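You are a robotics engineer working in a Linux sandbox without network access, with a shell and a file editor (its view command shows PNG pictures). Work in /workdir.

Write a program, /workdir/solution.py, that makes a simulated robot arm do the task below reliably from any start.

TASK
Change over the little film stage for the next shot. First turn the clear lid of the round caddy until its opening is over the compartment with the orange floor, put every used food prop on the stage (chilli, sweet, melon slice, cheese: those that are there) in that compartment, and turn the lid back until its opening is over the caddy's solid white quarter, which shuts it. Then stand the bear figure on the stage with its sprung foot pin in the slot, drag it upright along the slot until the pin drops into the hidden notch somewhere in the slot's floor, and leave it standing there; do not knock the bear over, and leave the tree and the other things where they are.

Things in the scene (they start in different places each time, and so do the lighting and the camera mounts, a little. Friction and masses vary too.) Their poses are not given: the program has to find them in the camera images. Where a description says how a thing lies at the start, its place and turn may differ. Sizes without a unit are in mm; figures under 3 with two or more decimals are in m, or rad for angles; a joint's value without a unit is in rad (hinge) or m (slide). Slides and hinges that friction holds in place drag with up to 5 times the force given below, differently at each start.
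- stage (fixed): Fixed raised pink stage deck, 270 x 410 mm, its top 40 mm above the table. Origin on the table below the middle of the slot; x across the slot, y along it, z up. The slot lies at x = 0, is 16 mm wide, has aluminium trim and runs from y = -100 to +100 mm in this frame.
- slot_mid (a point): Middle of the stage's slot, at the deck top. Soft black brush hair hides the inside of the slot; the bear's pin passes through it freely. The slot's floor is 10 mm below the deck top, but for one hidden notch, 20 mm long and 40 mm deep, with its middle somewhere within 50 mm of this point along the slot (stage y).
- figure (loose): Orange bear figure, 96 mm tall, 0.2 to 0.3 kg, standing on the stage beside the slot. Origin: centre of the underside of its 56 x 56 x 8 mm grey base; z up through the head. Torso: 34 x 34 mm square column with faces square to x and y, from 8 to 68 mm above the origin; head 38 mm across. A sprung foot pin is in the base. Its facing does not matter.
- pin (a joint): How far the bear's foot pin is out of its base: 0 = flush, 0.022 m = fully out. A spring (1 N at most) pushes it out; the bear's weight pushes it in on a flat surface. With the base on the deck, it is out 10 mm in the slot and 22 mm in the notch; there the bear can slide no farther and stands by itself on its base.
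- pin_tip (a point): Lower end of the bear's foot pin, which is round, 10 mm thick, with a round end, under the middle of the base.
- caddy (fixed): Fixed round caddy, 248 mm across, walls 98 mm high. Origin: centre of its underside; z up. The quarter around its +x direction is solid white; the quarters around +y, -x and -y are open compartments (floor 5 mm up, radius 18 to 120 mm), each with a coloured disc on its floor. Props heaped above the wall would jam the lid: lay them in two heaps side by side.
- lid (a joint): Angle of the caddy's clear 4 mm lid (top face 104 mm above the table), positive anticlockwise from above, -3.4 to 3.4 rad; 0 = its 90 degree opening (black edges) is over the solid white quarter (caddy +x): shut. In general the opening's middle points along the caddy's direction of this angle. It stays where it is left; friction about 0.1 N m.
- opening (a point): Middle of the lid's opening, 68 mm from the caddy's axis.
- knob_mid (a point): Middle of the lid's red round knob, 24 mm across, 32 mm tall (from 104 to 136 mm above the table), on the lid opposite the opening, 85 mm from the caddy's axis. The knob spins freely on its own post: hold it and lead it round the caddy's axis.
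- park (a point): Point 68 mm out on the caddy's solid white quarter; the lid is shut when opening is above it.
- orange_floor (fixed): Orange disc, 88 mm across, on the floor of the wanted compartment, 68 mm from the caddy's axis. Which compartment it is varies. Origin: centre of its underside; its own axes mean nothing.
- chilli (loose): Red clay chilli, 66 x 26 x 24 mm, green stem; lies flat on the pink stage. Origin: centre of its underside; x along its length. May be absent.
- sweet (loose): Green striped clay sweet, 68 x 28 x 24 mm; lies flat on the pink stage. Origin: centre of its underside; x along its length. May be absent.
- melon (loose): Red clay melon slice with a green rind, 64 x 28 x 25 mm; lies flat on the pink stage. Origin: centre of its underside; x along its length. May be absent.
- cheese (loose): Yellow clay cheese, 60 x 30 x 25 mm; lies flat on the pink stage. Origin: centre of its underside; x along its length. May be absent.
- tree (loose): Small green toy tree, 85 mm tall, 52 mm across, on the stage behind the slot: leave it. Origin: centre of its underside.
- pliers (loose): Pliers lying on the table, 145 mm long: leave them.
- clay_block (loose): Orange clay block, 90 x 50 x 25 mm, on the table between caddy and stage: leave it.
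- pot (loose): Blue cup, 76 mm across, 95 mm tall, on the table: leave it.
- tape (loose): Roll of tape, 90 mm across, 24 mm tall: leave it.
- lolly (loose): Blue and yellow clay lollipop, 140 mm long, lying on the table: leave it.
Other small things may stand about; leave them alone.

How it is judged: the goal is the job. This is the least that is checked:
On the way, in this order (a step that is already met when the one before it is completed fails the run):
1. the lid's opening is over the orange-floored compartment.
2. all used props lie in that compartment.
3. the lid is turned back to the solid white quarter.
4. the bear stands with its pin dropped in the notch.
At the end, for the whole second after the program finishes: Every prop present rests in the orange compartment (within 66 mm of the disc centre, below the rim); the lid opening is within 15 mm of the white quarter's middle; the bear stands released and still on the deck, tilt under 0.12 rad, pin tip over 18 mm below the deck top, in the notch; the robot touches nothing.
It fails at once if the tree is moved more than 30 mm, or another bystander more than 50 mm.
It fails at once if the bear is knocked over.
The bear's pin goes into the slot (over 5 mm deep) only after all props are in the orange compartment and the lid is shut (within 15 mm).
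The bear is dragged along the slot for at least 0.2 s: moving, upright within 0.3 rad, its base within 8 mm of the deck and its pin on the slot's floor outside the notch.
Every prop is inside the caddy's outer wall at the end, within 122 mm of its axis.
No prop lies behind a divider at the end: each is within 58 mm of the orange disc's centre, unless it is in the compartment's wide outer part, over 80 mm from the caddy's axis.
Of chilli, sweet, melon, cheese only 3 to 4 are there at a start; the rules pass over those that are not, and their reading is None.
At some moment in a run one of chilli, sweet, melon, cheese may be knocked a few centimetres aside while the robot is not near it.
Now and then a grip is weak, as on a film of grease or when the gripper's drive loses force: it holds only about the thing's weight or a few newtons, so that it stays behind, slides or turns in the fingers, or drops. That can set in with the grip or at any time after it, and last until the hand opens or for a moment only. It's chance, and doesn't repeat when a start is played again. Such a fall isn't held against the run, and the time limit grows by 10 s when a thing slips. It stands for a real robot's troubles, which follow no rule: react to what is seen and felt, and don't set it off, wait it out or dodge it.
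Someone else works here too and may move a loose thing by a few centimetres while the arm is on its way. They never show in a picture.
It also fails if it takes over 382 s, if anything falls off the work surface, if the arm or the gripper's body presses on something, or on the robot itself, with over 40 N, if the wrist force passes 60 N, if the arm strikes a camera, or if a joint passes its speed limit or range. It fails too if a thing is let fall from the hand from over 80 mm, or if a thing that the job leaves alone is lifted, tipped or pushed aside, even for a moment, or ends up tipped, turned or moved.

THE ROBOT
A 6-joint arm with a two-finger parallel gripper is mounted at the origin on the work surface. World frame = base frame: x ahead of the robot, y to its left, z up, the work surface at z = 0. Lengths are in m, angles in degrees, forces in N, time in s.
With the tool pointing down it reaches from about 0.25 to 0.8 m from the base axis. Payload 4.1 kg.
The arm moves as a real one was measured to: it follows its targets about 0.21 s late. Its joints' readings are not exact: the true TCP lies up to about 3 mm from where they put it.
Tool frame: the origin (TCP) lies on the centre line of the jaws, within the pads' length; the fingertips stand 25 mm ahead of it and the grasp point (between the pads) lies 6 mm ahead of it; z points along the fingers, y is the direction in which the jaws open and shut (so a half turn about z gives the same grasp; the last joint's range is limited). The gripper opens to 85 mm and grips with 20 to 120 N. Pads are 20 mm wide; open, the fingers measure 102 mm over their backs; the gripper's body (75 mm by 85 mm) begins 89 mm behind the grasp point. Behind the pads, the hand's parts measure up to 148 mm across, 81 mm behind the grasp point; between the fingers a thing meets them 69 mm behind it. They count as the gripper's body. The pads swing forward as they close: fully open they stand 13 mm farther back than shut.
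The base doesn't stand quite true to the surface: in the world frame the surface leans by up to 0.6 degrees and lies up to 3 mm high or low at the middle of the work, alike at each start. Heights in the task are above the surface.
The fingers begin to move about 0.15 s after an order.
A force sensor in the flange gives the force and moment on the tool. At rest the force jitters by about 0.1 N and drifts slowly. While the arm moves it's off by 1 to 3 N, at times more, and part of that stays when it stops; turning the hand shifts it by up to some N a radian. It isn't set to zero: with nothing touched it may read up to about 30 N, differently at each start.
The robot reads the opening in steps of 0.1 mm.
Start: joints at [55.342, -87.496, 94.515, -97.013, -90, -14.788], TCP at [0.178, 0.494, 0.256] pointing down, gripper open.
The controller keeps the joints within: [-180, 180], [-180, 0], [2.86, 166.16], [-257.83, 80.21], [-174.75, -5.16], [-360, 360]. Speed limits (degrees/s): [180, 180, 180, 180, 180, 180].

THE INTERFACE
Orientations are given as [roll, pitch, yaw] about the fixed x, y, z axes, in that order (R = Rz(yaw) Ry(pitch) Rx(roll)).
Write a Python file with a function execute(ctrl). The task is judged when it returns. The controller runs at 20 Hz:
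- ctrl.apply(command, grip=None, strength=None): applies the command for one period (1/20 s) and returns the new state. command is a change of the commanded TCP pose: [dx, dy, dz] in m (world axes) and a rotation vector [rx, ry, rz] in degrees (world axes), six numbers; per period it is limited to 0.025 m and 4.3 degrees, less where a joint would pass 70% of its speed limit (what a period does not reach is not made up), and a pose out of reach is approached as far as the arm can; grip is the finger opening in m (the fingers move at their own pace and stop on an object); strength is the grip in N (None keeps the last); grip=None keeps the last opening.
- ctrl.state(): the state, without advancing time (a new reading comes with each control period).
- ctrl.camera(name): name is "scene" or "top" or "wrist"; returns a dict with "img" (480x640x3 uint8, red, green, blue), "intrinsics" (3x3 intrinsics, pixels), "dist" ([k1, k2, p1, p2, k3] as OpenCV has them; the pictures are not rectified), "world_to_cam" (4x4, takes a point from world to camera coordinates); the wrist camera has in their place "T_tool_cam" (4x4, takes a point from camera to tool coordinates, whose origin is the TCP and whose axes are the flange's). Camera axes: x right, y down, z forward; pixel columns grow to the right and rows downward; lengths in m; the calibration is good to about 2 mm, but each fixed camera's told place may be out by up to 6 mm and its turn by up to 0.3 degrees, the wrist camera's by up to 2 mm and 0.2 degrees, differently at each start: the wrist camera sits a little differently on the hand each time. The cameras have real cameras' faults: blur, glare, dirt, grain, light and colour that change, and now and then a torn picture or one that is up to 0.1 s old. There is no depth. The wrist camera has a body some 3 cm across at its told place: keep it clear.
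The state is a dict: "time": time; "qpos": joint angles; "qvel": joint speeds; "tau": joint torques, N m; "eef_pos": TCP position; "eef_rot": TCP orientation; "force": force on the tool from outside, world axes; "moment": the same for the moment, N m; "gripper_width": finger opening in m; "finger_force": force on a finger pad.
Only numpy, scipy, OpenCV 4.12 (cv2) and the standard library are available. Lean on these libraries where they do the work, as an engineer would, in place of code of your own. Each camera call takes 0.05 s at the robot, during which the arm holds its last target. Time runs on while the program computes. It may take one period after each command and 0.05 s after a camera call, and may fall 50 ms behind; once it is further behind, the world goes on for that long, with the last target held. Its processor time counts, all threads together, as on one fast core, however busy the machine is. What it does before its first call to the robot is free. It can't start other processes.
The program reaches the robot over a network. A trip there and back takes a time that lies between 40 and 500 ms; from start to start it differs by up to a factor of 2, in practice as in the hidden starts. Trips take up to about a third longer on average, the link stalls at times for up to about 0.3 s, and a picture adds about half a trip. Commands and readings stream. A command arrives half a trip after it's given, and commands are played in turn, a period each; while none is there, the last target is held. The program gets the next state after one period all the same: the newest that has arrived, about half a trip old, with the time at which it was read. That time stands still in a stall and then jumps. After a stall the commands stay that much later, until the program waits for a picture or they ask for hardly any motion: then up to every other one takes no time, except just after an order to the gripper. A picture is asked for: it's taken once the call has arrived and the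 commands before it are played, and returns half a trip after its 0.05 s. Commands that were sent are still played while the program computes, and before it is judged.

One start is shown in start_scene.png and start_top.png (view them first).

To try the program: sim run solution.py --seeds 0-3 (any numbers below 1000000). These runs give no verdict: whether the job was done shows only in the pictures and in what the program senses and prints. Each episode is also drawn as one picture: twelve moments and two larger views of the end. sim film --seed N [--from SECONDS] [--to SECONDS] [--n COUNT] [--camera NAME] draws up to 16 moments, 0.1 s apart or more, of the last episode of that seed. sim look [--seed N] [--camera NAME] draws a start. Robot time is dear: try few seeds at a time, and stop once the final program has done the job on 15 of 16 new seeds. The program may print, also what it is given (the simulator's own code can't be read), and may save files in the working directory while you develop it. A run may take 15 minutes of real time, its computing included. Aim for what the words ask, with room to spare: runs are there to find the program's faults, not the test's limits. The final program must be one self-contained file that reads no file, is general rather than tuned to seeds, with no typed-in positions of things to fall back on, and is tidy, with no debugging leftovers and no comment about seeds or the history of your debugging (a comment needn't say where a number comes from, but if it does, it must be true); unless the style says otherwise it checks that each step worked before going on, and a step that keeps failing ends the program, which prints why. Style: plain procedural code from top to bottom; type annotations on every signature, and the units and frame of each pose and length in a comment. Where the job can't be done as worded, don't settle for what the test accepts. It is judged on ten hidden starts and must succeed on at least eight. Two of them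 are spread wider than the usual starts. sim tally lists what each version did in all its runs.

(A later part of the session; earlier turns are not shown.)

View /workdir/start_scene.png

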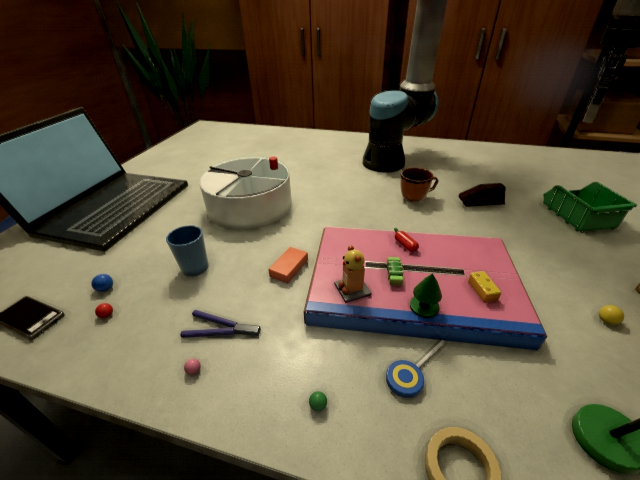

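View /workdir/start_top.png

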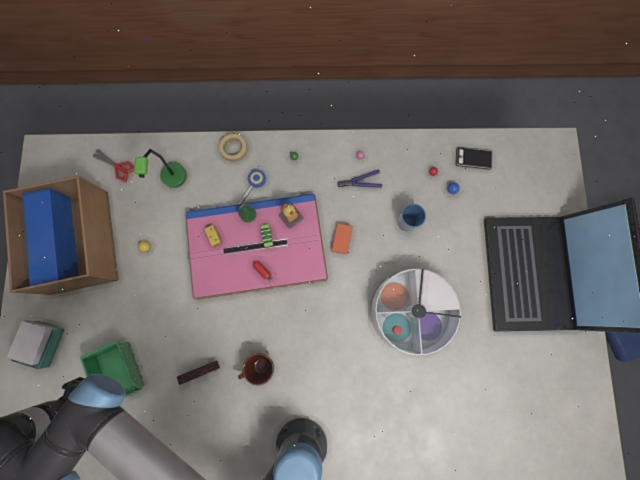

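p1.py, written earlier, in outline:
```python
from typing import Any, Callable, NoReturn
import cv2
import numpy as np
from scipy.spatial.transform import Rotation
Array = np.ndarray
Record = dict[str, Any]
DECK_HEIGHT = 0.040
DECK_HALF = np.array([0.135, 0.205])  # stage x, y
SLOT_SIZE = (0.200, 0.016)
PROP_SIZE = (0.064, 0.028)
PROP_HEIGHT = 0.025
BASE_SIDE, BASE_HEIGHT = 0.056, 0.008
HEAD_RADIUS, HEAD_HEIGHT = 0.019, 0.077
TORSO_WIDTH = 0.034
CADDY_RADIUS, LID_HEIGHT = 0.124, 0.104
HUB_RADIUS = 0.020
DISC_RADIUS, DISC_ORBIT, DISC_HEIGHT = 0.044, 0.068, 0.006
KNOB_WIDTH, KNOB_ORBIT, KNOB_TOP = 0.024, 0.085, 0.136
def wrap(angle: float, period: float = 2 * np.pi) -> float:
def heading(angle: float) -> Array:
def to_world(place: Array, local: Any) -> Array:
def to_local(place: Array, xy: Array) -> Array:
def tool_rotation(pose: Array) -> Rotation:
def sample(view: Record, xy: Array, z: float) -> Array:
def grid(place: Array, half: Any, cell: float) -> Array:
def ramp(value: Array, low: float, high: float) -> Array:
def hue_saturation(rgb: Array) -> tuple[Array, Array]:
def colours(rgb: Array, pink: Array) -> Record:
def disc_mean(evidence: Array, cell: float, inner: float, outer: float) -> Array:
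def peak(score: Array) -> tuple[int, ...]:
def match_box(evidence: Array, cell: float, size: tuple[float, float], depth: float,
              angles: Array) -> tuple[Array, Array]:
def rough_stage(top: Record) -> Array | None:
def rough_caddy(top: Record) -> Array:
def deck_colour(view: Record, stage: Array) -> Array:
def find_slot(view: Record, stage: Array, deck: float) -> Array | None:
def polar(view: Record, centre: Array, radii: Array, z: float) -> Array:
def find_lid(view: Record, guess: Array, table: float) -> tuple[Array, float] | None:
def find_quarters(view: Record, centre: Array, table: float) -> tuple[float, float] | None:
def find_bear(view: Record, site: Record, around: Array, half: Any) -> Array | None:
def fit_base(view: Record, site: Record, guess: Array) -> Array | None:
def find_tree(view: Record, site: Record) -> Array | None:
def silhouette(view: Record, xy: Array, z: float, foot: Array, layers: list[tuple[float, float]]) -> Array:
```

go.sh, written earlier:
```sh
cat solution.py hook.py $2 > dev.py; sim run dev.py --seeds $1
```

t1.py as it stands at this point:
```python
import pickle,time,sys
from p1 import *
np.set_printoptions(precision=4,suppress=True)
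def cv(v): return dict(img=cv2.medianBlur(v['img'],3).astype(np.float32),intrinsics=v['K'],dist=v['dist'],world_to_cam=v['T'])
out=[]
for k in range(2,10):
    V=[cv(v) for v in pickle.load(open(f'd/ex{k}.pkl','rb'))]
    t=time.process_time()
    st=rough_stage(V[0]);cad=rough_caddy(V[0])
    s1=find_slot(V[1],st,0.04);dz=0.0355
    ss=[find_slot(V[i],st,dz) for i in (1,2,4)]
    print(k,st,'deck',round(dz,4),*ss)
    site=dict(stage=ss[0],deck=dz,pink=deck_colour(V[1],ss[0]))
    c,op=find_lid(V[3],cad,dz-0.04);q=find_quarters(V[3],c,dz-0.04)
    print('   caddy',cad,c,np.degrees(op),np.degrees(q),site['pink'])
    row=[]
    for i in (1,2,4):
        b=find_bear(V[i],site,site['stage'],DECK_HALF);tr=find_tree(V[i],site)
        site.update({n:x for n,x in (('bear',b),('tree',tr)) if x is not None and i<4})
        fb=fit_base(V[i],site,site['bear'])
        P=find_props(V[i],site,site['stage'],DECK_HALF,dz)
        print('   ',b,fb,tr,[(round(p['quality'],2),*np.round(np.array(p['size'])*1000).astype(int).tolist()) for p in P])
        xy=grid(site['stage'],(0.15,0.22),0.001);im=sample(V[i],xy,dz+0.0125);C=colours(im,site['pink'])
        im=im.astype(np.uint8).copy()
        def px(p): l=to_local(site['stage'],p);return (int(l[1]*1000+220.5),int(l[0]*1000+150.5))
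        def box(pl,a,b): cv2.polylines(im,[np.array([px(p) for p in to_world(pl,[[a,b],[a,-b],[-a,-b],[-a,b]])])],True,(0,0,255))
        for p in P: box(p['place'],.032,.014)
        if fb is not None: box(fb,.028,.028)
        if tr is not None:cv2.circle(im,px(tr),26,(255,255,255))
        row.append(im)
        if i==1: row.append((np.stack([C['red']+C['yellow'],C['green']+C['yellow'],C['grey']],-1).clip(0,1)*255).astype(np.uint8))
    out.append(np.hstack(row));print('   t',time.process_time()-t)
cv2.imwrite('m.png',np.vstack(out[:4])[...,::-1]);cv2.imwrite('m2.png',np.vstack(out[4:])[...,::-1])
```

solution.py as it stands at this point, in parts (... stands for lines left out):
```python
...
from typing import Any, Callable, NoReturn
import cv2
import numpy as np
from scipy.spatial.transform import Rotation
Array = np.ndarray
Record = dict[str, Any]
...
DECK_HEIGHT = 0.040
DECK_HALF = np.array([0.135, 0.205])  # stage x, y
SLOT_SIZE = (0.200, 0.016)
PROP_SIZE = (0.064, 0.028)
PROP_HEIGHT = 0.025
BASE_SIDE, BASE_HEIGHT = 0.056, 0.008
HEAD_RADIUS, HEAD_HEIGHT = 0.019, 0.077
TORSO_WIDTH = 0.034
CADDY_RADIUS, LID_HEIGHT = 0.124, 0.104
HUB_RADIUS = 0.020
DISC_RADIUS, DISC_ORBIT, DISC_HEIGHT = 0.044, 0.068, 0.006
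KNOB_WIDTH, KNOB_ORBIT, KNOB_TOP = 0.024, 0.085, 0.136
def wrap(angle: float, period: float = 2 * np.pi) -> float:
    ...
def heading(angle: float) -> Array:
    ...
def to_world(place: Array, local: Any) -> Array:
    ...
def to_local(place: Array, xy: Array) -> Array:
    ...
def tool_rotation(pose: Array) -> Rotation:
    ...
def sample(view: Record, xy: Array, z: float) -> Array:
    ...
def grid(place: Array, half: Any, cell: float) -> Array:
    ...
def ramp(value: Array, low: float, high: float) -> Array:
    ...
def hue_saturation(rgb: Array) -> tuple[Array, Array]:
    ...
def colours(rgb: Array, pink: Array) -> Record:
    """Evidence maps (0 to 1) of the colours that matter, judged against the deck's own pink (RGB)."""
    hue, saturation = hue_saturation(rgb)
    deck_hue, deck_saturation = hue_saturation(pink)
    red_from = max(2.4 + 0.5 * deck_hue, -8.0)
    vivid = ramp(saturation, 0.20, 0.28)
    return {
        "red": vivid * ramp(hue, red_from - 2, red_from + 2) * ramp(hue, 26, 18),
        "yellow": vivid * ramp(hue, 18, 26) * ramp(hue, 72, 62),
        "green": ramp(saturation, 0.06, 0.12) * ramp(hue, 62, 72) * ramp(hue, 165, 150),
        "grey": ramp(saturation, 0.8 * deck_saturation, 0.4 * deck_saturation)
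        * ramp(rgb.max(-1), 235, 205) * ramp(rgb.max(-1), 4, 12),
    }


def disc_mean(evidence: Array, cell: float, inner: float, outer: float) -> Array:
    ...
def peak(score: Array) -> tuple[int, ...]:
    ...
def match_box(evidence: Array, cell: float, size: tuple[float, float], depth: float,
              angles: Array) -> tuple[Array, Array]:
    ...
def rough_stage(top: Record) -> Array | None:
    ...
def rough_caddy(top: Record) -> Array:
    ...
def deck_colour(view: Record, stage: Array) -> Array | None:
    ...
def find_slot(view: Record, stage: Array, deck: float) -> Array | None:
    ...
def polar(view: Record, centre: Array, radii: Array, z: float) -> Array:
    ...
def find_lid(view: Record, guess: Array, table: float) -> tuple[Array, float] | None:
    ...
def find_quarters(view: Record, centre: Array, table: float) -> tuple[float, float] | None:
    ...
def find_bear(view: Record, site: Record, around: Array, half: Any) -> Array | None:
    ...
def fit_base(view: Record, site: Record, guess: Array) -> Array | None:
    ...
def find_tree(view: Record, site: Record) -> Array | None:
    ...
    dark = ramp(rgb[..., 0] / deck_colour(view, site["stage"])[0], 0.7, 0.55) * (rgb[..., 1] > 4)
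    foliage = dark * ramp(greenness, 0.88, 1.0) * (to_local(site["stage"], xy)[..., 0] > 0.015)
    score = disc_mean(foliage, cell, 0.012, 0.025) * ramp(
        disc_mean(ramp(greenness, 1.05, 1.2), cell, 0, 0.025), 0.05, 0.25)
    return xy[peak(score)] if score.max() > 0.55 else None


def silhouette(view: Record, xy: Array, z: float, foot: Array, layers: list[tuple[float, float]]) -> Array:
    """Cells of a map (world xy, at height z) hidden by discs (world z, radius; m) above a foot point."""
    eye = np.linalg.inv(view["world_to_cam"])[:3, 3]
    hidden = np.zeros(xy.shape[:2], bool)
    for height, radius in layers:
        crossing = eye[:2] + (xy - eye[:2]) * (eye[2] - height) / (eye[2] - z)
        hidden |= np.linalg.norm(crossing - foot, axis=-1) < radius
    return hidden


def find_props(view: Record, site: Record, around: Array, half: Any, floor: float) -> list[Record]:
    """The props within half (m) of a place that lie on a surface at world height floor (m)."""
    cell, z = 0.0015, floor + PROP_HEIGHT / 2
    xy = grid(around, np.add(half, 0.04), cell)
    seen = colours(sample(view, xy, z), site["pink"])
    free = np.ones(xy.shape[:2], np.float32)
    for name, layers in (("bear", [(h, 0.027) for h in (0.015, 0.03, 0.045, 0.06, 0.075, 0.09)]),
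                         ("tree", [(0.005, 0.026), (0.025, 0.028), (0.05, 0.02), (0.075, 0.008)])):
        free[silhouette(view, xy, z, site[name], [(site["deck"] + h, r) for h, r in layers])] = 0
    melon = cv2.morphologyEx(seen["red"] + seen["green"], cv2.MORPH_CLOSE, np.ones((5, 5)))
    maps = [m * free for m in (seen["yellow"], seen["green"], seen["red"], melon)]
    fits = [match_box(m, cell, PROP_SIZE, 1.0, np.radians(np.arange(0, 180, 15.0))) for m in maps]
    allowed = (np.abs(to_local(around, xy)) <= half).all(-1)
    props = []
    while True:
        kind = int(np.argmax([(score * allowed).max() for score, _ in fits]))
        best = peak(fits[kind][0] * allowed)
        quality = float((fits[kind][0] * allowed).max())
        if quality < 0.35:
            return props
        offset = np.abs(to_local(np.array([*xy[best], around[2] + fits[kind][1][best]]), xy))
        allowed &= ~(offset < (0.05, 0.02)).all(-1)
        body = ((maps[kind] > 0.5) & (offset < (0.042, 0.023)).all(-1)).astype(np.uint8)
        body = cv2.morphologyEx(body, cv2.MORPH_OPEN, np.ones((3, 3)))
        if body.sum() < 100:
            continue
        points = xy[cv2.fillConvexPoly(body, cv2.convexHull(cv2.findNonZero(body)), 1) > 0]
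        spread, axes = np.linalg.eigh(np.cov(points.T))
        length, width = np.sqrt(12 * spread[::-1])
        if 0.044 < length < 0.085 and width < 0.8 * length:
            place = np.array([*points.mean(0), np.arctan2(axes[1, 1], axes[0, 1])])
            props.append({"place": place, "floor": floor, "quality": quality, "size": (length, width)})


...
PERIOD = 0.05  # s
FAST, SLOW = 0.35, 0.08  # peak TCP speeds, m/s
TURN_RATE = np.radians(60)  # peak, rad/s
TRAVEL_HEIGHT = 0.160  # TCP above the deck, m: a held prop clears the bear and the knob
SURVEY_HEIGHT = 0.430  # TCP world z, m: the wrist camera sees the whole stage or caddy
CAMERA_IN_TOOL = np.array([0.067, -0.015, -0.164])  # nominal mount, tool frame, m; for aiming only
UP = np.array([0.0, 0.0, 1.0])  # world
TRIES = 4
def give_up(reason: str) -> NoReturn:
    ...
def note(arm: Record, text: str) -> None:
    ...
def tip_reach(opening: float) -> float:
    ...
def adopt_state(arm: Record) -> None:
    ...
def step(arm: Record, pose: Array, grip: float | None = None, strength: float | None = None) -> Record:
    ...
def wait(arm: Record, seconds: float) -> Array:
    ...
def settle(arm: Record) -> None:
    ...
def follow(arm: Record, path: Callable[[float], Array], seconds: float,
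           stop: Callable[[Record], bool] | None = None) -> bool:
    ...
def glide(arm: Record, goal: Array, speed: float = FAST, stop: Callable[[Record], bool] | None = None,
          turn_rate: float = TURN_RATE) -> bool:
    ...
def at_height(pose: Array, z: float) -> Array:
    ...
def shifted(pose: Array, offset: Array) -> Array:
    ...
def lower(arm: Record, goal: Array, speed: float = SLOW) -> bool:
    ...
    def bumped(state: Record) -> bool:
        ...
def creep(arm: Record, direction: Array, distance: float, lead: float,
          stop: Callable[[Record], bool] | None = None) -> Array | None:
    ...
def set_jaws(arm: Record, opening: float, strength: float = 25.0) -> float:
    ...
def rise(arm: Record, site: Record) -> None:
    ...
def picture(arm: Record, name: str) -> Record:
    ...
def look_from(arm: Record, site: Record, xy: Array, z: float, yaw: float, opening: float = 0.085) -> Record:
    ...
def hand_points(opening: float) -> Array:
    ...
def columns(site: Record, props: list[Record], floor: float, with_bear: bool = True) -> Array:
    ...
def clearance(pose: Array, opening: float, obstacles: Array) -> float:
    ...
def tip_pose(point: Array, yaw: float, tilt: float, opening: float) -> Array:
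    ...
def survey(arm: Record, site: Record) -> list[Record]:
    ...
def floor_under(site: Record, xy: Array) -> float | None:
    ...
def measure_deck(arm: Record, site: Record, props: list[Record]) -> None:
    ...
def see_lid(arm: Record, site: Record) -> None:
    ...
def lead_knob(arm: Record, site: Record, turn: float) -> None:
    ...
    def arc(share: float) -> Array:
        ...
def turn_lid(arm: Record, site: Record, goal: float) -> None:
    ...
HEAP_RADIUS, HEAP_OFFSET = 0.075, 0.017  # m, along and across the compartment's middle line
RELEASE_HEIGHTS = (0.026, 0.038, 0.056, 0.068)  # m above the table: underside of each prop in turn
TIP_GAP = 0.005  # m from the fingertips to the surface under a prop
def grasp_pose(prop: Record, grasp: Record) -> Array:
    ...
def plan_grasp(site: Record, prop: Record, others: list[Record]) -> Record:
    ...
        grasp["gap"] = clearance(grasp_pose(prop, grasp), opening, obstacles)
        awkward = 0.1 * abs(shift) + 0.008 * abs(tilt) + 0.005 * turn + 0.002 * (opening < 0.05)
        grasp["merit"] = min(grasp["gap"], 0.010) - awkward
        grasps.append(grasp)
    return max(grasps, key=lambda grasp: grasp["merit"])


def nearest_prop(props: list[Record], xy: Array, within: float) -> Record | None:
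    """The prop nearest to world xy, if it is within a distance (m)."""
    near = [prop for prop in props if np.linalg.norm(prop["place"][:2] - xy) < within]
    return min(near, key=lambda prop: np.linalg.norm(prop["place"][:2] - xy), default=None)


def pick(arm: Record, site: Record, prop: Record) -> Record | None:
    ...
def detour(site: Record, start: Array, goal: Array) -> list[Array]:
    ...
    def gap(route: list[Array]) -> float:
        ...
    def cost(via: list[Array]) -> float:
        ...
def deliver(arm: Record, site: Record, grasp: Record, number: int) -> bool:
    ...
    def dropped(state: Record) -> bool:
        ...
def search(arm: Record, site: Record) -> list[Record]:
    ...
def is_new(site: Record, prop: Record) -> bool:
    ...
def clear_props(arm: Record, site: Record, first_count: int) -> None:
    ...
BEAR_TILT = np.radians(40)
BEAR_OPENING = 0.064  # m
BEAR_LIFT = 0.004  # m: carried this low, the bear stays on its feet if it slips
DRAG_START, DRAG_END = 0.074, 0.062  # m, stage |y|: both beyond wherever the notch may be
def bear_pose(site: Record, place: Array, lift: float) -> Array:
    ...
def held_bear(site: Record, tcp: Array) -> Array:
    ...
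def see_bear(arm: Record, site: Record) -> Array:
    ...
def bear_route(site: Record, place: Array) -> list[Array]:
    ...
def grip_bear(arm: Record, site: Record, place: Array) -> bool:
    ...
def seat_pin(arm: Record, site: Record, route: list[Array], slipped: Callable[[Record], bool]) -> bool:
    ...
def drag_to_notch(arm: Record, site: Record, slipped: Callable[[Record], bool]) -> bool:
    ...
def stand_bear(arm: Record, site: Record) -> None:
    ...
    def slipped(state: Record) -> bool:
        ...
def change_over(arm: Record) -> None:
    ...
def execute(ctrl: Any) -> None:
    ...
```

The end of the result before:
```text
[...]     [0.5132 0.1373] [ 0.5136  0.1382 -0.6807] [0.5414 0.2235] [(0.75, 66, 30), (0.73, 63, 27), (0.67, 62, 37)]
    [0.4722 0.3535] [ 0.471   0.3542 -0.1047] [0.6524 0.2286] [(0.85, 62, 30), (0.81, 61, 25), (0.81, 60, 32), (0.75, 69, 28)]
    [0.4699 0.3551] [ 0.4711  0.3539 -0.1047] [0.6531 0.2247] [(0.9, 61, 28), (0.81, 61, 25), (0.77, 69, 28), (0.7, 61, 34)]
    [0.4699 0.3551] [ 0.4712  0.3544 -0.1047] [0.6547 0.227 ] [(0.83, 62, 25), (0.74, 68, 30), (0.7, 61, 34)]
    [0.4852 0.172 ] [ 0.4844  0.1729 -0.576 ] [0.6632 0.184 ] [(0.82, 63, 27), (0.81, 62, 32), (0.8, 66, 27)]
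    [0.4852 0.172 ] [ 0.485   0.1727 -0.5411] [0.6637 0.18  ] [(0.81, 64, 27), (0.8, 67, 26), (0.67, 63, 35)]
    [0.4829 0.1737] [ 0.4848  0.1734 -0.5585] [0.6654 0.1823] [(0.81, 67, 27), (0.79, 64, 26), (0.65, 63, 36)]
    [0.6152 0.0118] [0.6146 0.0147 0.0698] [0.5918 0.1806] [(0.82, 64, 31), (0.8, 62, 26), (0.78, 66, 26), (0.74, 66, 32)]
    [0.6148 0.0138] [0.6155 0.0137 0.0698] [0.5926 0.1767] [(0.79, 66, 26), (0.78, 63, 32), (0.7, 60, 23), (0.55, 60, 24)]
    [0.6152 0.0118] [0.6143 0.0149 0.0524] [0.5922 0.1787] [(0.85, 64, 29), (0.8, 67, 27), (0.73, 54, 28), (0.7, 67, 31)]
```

```bash
cd /workdir; cat > t3.py <<'E'
import pickle
from solution import *
def cv(v): return dict(img=cv2.medianBlur(v['img'],3).astype(np.float32),intrinsics=v['K'],dist=v['dist'],world_to_cam=v['T'])
out=[]
for k,i in ((5,2),(5,4),(9,2),(2,4)):
    V=[cv(v) for v in pickle.load(open(f'd/ex{k}.pkl','rb'))]
    st=find_slot(V[1],rough_stage(V[0]),0.0355);pink=deck_colour(V[i],st)
    rgb=sample(V[i],grid(st,(0.17,0.25),0.001),0.048);C=colours(rgb,pink)
    out.append(np.hstack([rgb,np.stack([C['red']+C['yellow'],C['green']+C['yellow'],C['grey']],-1).clip(0,1)*255]))
    h,s=hue_saturation(rgb);print(rgb[170,485],h[170,485],s[170,485],rgb[170,462],h[170,462],s[170,462])
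cv2.imwrite('m.png',np.hstack([np.vstack(out[:2]),np.vstack(out[2:])])[...,::-1].astype(np.uint8))
E
python3 t3.py
```

View /workdir/m.png

```text
[146.78125 136.78125 128.78125] 26.32950349168505 0.10291455203994761 [147.92285 138.4375  130.4375 ] 27.19218145651042 0.0991412323294146
[166.84375 156.34375 146.0625 ] 29.651796563433543 0.104731320025122 [168.      157.88281 148.     ] 29.612352785361686 0.100120835295496
[221.50098 208.50098 196.     ] 29.352696941857484 0.0975090850053828 [217.28125 202.46094 191.46094] 25.117453877027966 0.10096436054554729
[254. 252. 246.] 46.10211375198681 0.0278420947912278 [253.     252.     246.0625] 52.338101178305784 0.02517632257631054
```

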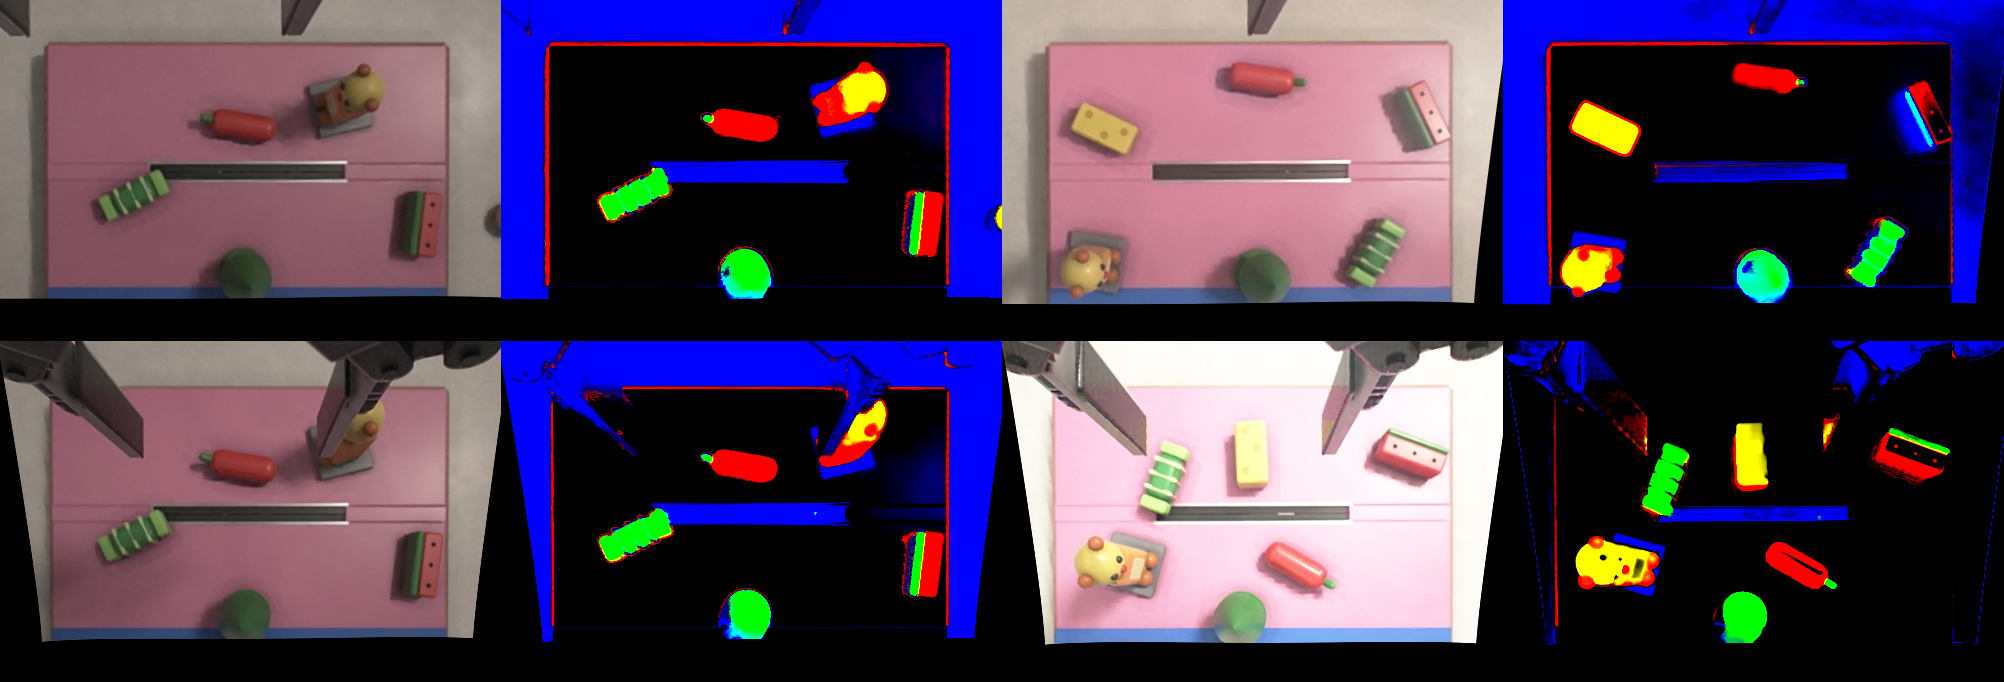

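```bash
cd /workdir; python3 - <<'E'
s=open('solution.py').read()
def rep(a,b):
    global s
    assert s.count(a)==1,a
    s=s.replace(a,b)
rep('''    vivid = ramp(saturation, 0.20, 0.28)
''','')
rep('"red": vivid *','"red": ramp(saturation, 0.16, 0.23) *')
rep('"yellow": vivid *','"yellow": ramp(saturation, 0.20, 0.28) *')
a=s.index('def silhouette');b=s.index('def find_props')
s=s[:a]+'''def sight_lines(view: Record, xy: Array, z: float, height: float) -> Array:
    """World x, y (m) at which the lines of sight to world points (xy, z) cross another world height."""
    eye = np.linalg.inv(view["world_to_cam"])[:3, 3]
    return eye[:2] + (xy - eye[:2]) * (eye[2] - height) / (eye[2] - z)


'''+s[b:]
rep('''        free[silhouette(view, xy, z, site[name], [(site["deck"] + h, r) for h, r in layers])] = 0
''','''        for height, radius in layers:  # m above the deck, m
            crossing = sight_lines(view, xy, z, site["deck"] + height)
            free[np.linalg.norm(crossing - site[name], axis=-1) < radius] = 0
    past_edge = (np.abs(to_local(site["stage"], sight_lines(view, xy, z, site["deck"]))) - DECK_HALF).max(-1)
    seen["red"][np.abs(past_edge + 0.001) < 0.004] = 0  # the deck's rim is reddish brown
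''')
rep('''        if 0.044 < length < 0.085 and width < 0.8 * length:
''','''        known = nearest_prop(props, points.mean(0), 0.021)
        if 0.044 < length < 0.079 and width < 0.8 * length and known is None:
''')
a=s.index('def nearest_prop');b=s.index('def pick(')
f=s[a:b];s=s[:a]+s[b:]
rep('def find_props',f+'def find_props')
open('solution.py','w').write(s)
E
sed -i 's/from p1 import/from solution import/' t1.py; python3 t1.py | grep -v -e caddy -e '  t ' -e deck | sed 's/.*\[(/(/'; sh go.sh 0
```

```text
(0.87, 62, 27), (0.81, 67, 30), (0.79, 65, 31), (0.75, 61, 33)]
(0.84, 60, 31), (0.83, 67, 27), (0.78, 66, 28), (0.73, 69, 27)]
(0.85, 67, 26), (0.84, 61, 29), (0.77, 67, 30), (0.51, 63, 33), (0.45, 61, 26)]
(0.81, 64, 26), (0.81, 61, 32), (0.8, 67, 29), (0.75, 64, 32)]
(0.83, 63, 25), (0.8, 67, 27), (0.79, 64, 32), (0.73, 66, 25)]
(0.84, 64, 26), (0.79, 64, 29), (0.78, 67, 29), (0.76, 62, 33)]
(0.79, 66, 26), (0.79, 65, 31), (0.78, 61, 32)]
(0.82, 66, 30), (0.81, 63, 33), (0.8, 67, 26)]
(0.82, 63, 32), (0.82, 66, 30), (0.78, 67, 26)]
(0.81, 63, 26), (0.76, 65, 32), (0.73, 70, 26)]
(0.81, 62, 27), (0.74, 69, 27), (0.61, 64, 20)]
(0.83, 62, 27), (0.73, 71, 27), (0.62, 65, 20)]
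(0.75, 65, 25), (0.71, 67, 32), (0.67, 61, 37)]
(0.71, 61, 35), (0.7, 66, 32), (0.63, 66, 25)]
(0.73, 63, 27), (0.7, 67, 31), (0.67, 62, 37)]
(0.85, 63, 30), (0.81, 61, 25), (0.81, 60, 32), (0.75, 69, 29)]
(0.9, 61, 28), (0.81, 61, 25), (0.77, 69, 28), (0.7, 61, 34)]
(0.83, 62, 25), (0.74, 69, 28), (0.7, 61, 34)]
(0.82, 63, 27), (0.81, 62, 32), (0.8, 66, 27)]
(0.81, 64, 27), (0.8, 67, 26), (0.67, 63, 35)]
(0.81, 67, 27), (0.79, 65, 26), (0.65, 63, 36)]
(0.85, 64, 30), (0.8, 62, 26), (0.78, 66, 26), (0.74, 66, 32)]
(0.79, 66, 26), (0.78, 63, 32), (0.7, 60, 23), (0.69, 62, 26)]
(0.83, 62, 27), (0.8, 67, 27), (0.74, 54, 28), (0.7, 67, 31)]
seed 0: ran (222.44 s, 3.75 s of it while the program computed)
  peaks (forces smoothed over 0.04 s; joint_speed as a share of its limit): {'wrist_N': 14.58, 'joint_speed': 0.49}; upsets: ['chilli knocked at 48.2 s']
  printed:
      15.7 s  deck felt at z = 0.0335 m
      35.0 s  lid at -89 degrees
      58.2 s  prop 1 is in the compartment
      82.3 s  prop 2 is in the compartment
     104.5 s  prop 3 is in the compartment
     126.1 s  prop 4 is in the compartment
     132.5 s  the stage is clear of props
     148.9 s  lid at -1 degrees
     173.9 s  pin against the slot's far wall at [-0.0033 -0.074 ]
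     212.7 s  notch felt, with 11 mm of play
     220.7 s  the bear stands in the notch, at stage x, y = -0.0007, 0.0348 m
     220.7 s  done
    log 0
seed 0 drawn, picture: /workdir/pics/film_11_0.png
1 run
```

View /workdir/pics/film_11_0.png

```bash
cd /workdir; cat > show.py <<'E'
import pickle,sys,cv2,numpy as np
L=pickle.load(open(f'logs/{sys.argv[1]}.pkl','rb'))
t0,t1=(float(sys.argv[2]),float(sys.argv[3])) if len(sys.argv)>3 else (0,999)
I=[]
for i,v in enumerate(L['v']):
    if t0<=v['t']<=t1:
        im=cv2.resize(v['img'][...,::-1],(384,288),interpolation=cv2.INTER_AREA).copy()
        cv2.putText(im,f"{i} {v['t']:.0f} {v['who']}",(3,280),0,.45,(0,255,255),1);I.append(im)
while len(I)%5:I.append(0*I[0])
cv2.imwrite('m.png',np.vstack([np.hstack(I[i:i+5]) for i in range(0,len(I),5)]))
E
cat > plot.py <<'E'
import pickle,sys,cv2,numpy as np
S=np.array(pickle.load(open(f'logs/{sys.argv[1]}.pkl','rb'))['s']);t0,t1=map(float,sys.argv[2:4])
S=S[(S[:,0]>=t0)&(S[:,0]<=t1)];W=1500;rows=[]
for name,D in (('F',S[:,9:12]-S[0,9:12]),('pos mm',1000*(S[:,6:9]-S[-1,6:9])),('z mm',1000*S[:,[8,3]]),('width',1000*S[:,12:13]),('ff',S[:,13:14])):
    H=260 if name=='F' else 130;im=np.full((H,W,3),255,np.uint8);lo,hi=D.min(),D.max()+1e-6
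    for t in np.arange(np.ceil(t0/5)*5,t1,5):x=int((t-t0)/(t1-t0)*W);im[:,x]=220;cv2.putText(im,f'{t:.0f}',(x,H-3),0,.4,(0,0,0))
    for d,c in zip(D.T,((0,0,255),(0,150,0),(255,0,0))):
        cv2.polylines(im,[np.stack([(S[:,0]-t0)/(t1-t0)*W,H-5-(d-lo)/(hi-lo)*(H-10)],1).astype(np.int32)],False,c)
    cv2.putText(im,f'{name} {lo:.1f}..{hi:.1f}',(3,14),0,.5,(0,0,0));im[-1]=0;rows.append(im)
cv2.imwrite('m2.png',np.vstack(rows))
E
python3 show.py 0; python3 plot.py 0 163 217
```

View /workdir/m.png

View /workdir/m2.png

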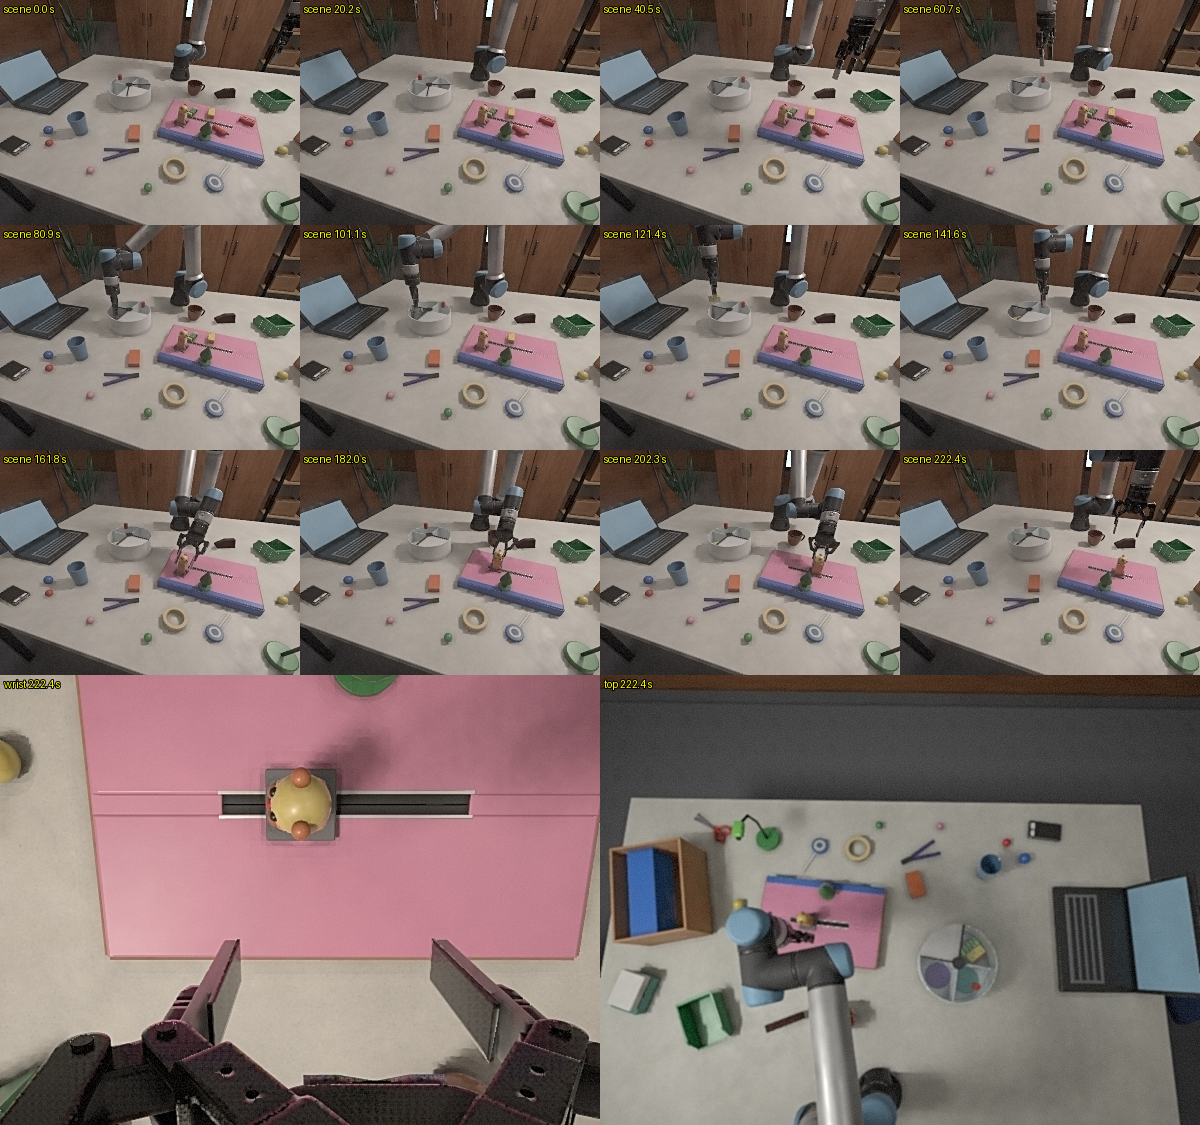

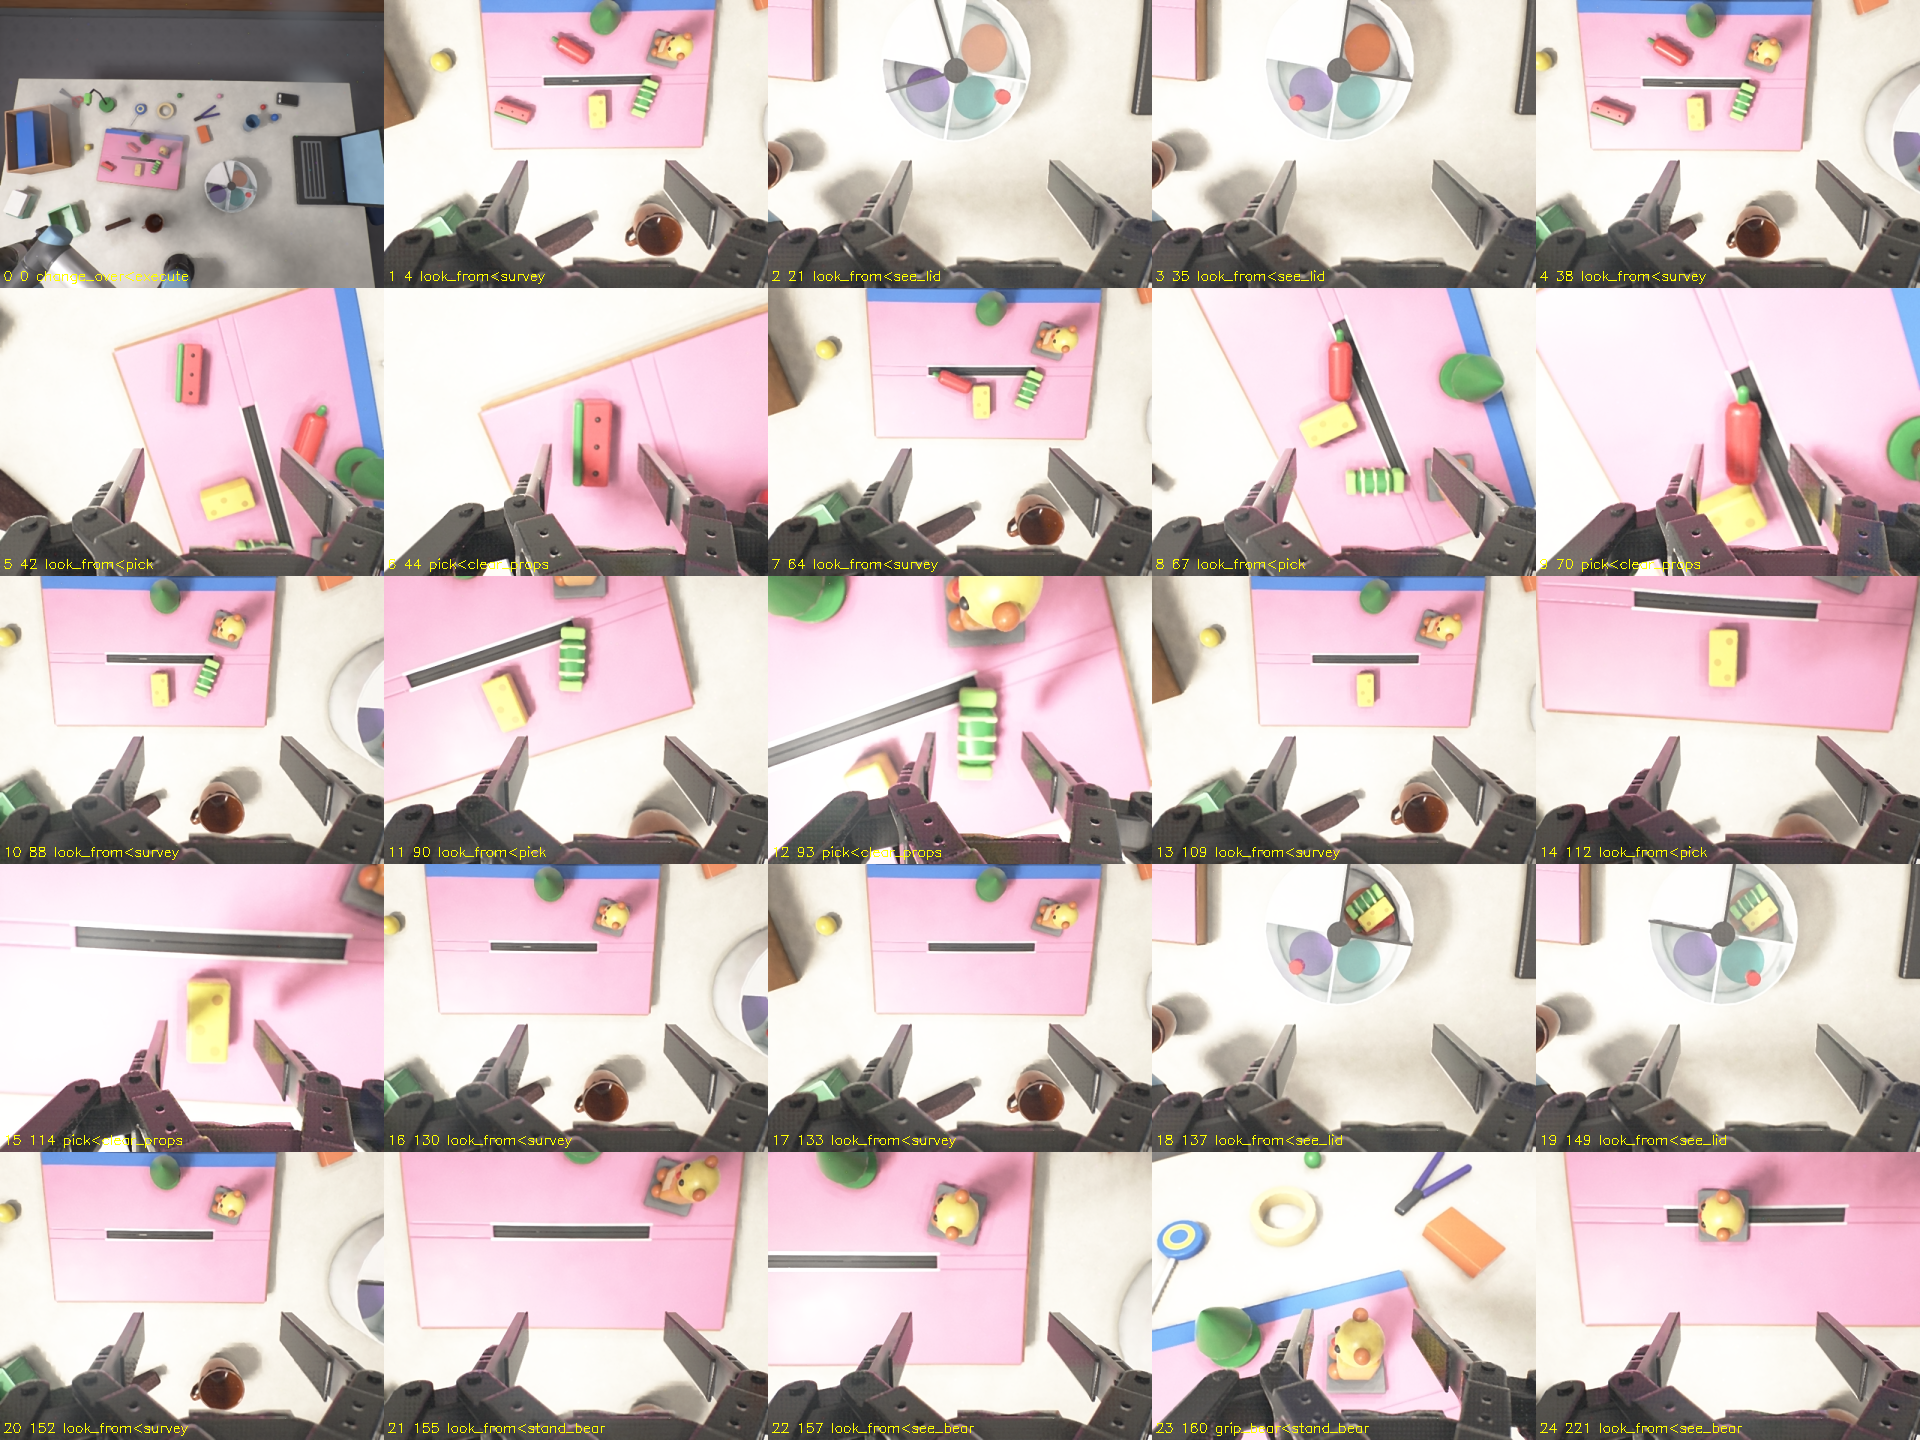

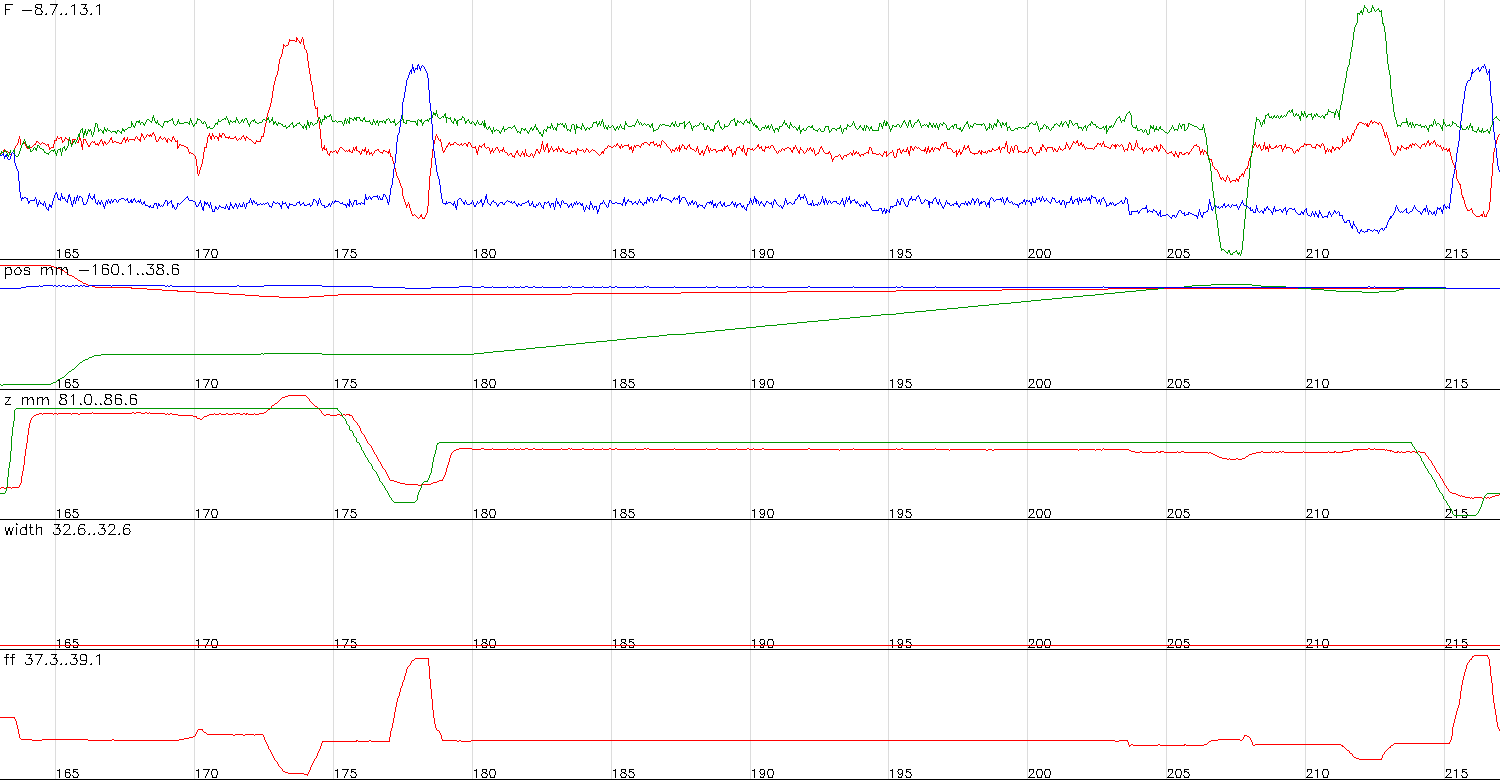

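```bash
cd /workdir; time sh go.sh 5-9
```

```text
seed 5: ran (221.17 s, 3.4 s of it while the program computed)
  peaks (forces smoothed over 0.04 s; joint_speed as a share of its limit): {'wrist_N': 31.13, 'joint_speed': 0.48}; upsets: ['melon knocked at 55.2 s']
  printed:
      14.8 s  deck felt at z = 0.0362 m
      30.1 s  lid at -91 degrees
      53.4 s  prop 1 is in the compartment
      76.1 s  prop 2 is in the compartment
      99.0 s  prop 3 is in the compartment
     106.9 s  the stage is clear of props
     123.1 s  lid at 1 degrees
     151.2 s  lost the feel of the bear; taking it afresh
     175.2 s  pin against the slot's far wall at [-0.0045  0.0733]
     211.5 s  notch felt, with 11 mm of play
     219.4 s  the bear stands in the notch, at stage x, y = -0.0010, -0.0186 m
     219.4 s  done
    log 4
seed 6: ran (207.4 s, 3.31 s of it while the program computed)
  peaks (forces smoothed over 0.04 s; joint_speed as a share of its limit): {'wrist_N': 22.09, 'joint_speed': 0.47}; upsets: ['sweet knocked at 19.1 s']
  printed:
      14.6 s  deck felt at z = 0.0348 m
      36.7 s  lid at -180 degrees
      58.6 s  prop 1 is in the compartment
      81.9 s  prop 2 is in the compartment
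     104.0 s  prop 3 is in the compartment
     110.7 s  the stage is clear of props
     123.9 s  the lid resists
     140.1 s  lid at -0 degrees
     166.0 s  pin against the slot's far wall at [-0.0046 -0.074 ]
     197.9 s  notch felt, with 11 mm of play
     205.7 s  the bear stands in the notch, at stage x, y = -0.0004, 0.0134 m
     205.7 s  done
    log 2
seed 7: ran (217.06 s, 3.96 s of it while the program computed)
  peaks (forces smoothed over 0.04 s; joint_speed as a share of its limit): {'wrist_N': 19.22, 'joint_speed': 0.5}; upsets: ['sweet knocked at 29.2 s']
  printed:
      15.6 s  deck felt at z = 0.0346 m
      35.9 s  lid at 179 degrees
      58.1 s  prop 1 is in the compartment
      80.3 s  prop 2 is in the compartment
     101.4 s  prop 3 is in the compartment
     121.9 s  prop 4 is in the compartment
     128.5 s  the stage is clear of props
     150.5 s  lid at 1 degrees
     177.5 s  pin against the slot's far wall at [0.0034 0.074 ]
     207.6 s  notch felt, with 11 mm of play
     215.4 s  the bear stands in the notch, at stage x, y = 0.0005, 0.0070 m
     215.4 s  done
    log 3
seed 8: ran (195.22 s, 5.26 s of it while the program computed)
  peaks (forces smoothed over 0.04 s; joint_speed as a share of its limit): {'wrist_N': 19.82, 'joint_speed': 0.5}; upsets: ['cheese knocked at 15.1 s']
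  printed:
      14.0 s  deck felt at z = 0.0347 m
      29.0 s  lid at -89 degrees
      49.1 s  prop 1 is in the compartment
      71.8 s  prop 2 is in the compartment
     110.7 s  prop 3 is in the compartment
     117.5 s  the stage is clear of props
     133.1 s  lid at -1 degrees
     157.0 s  pin against the slot's far wall at [0.003 0.074]
     186.4 s  notch felt, with 11 mm of play
     193.6 s  the bear stands in the notch, at stage x, y = -0.0000, -0.0108 m
     193.6 s  done
    log 1
seed 9: ran (206.38 s, 4.36 s of it while the program computed)
  peaks (forces smoothed over 0.04 s; joint_speed as a share of its limit): {'wrist_N': 24.71, 'joint_speed': 0.48}; upsets: ['cheese knocked at 37.9 s']
  printed:
      15.4 s  deck felt at z = 0.0354 m
      37.0 s  lid at -180 degrees
      59.6 s  prop 1 is in the compartment
      82.0 s  prop 2 is in the compartment
     103.9 s  prop 3 is in the compartment
     125.7 s  prop 4 is in the compartment
     132.0 s  the stage is clear of props
     145.6 s  the lid resists
     162.7 s  lid at -0 degrees
     174.1 s  the bear has moved
     181.0 s  the bear has moved
     187.7 s  the bear has moved
     194.4 s  the bear has moved
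     200.9 s  the bear has moved
     204.7 s  giving up: cannot get the bear's pin into the notch
    log 5
seed 5 drawn, picture: /workdir/pics/film_16_5.png
seed 6 drawn, picture: /workdir/pics/film_16_6.png
seed 7 drawn, picture: /workdir/pics/film_16_7.png
seed 8 drawn, picture: /workdir/pics/film_16_8.png
seed 9 drawn, picture: /workdir/pics/film_16_9.png
5 run

real	7m3.889s
user	0m0.038s
sys	0m0.007s
```

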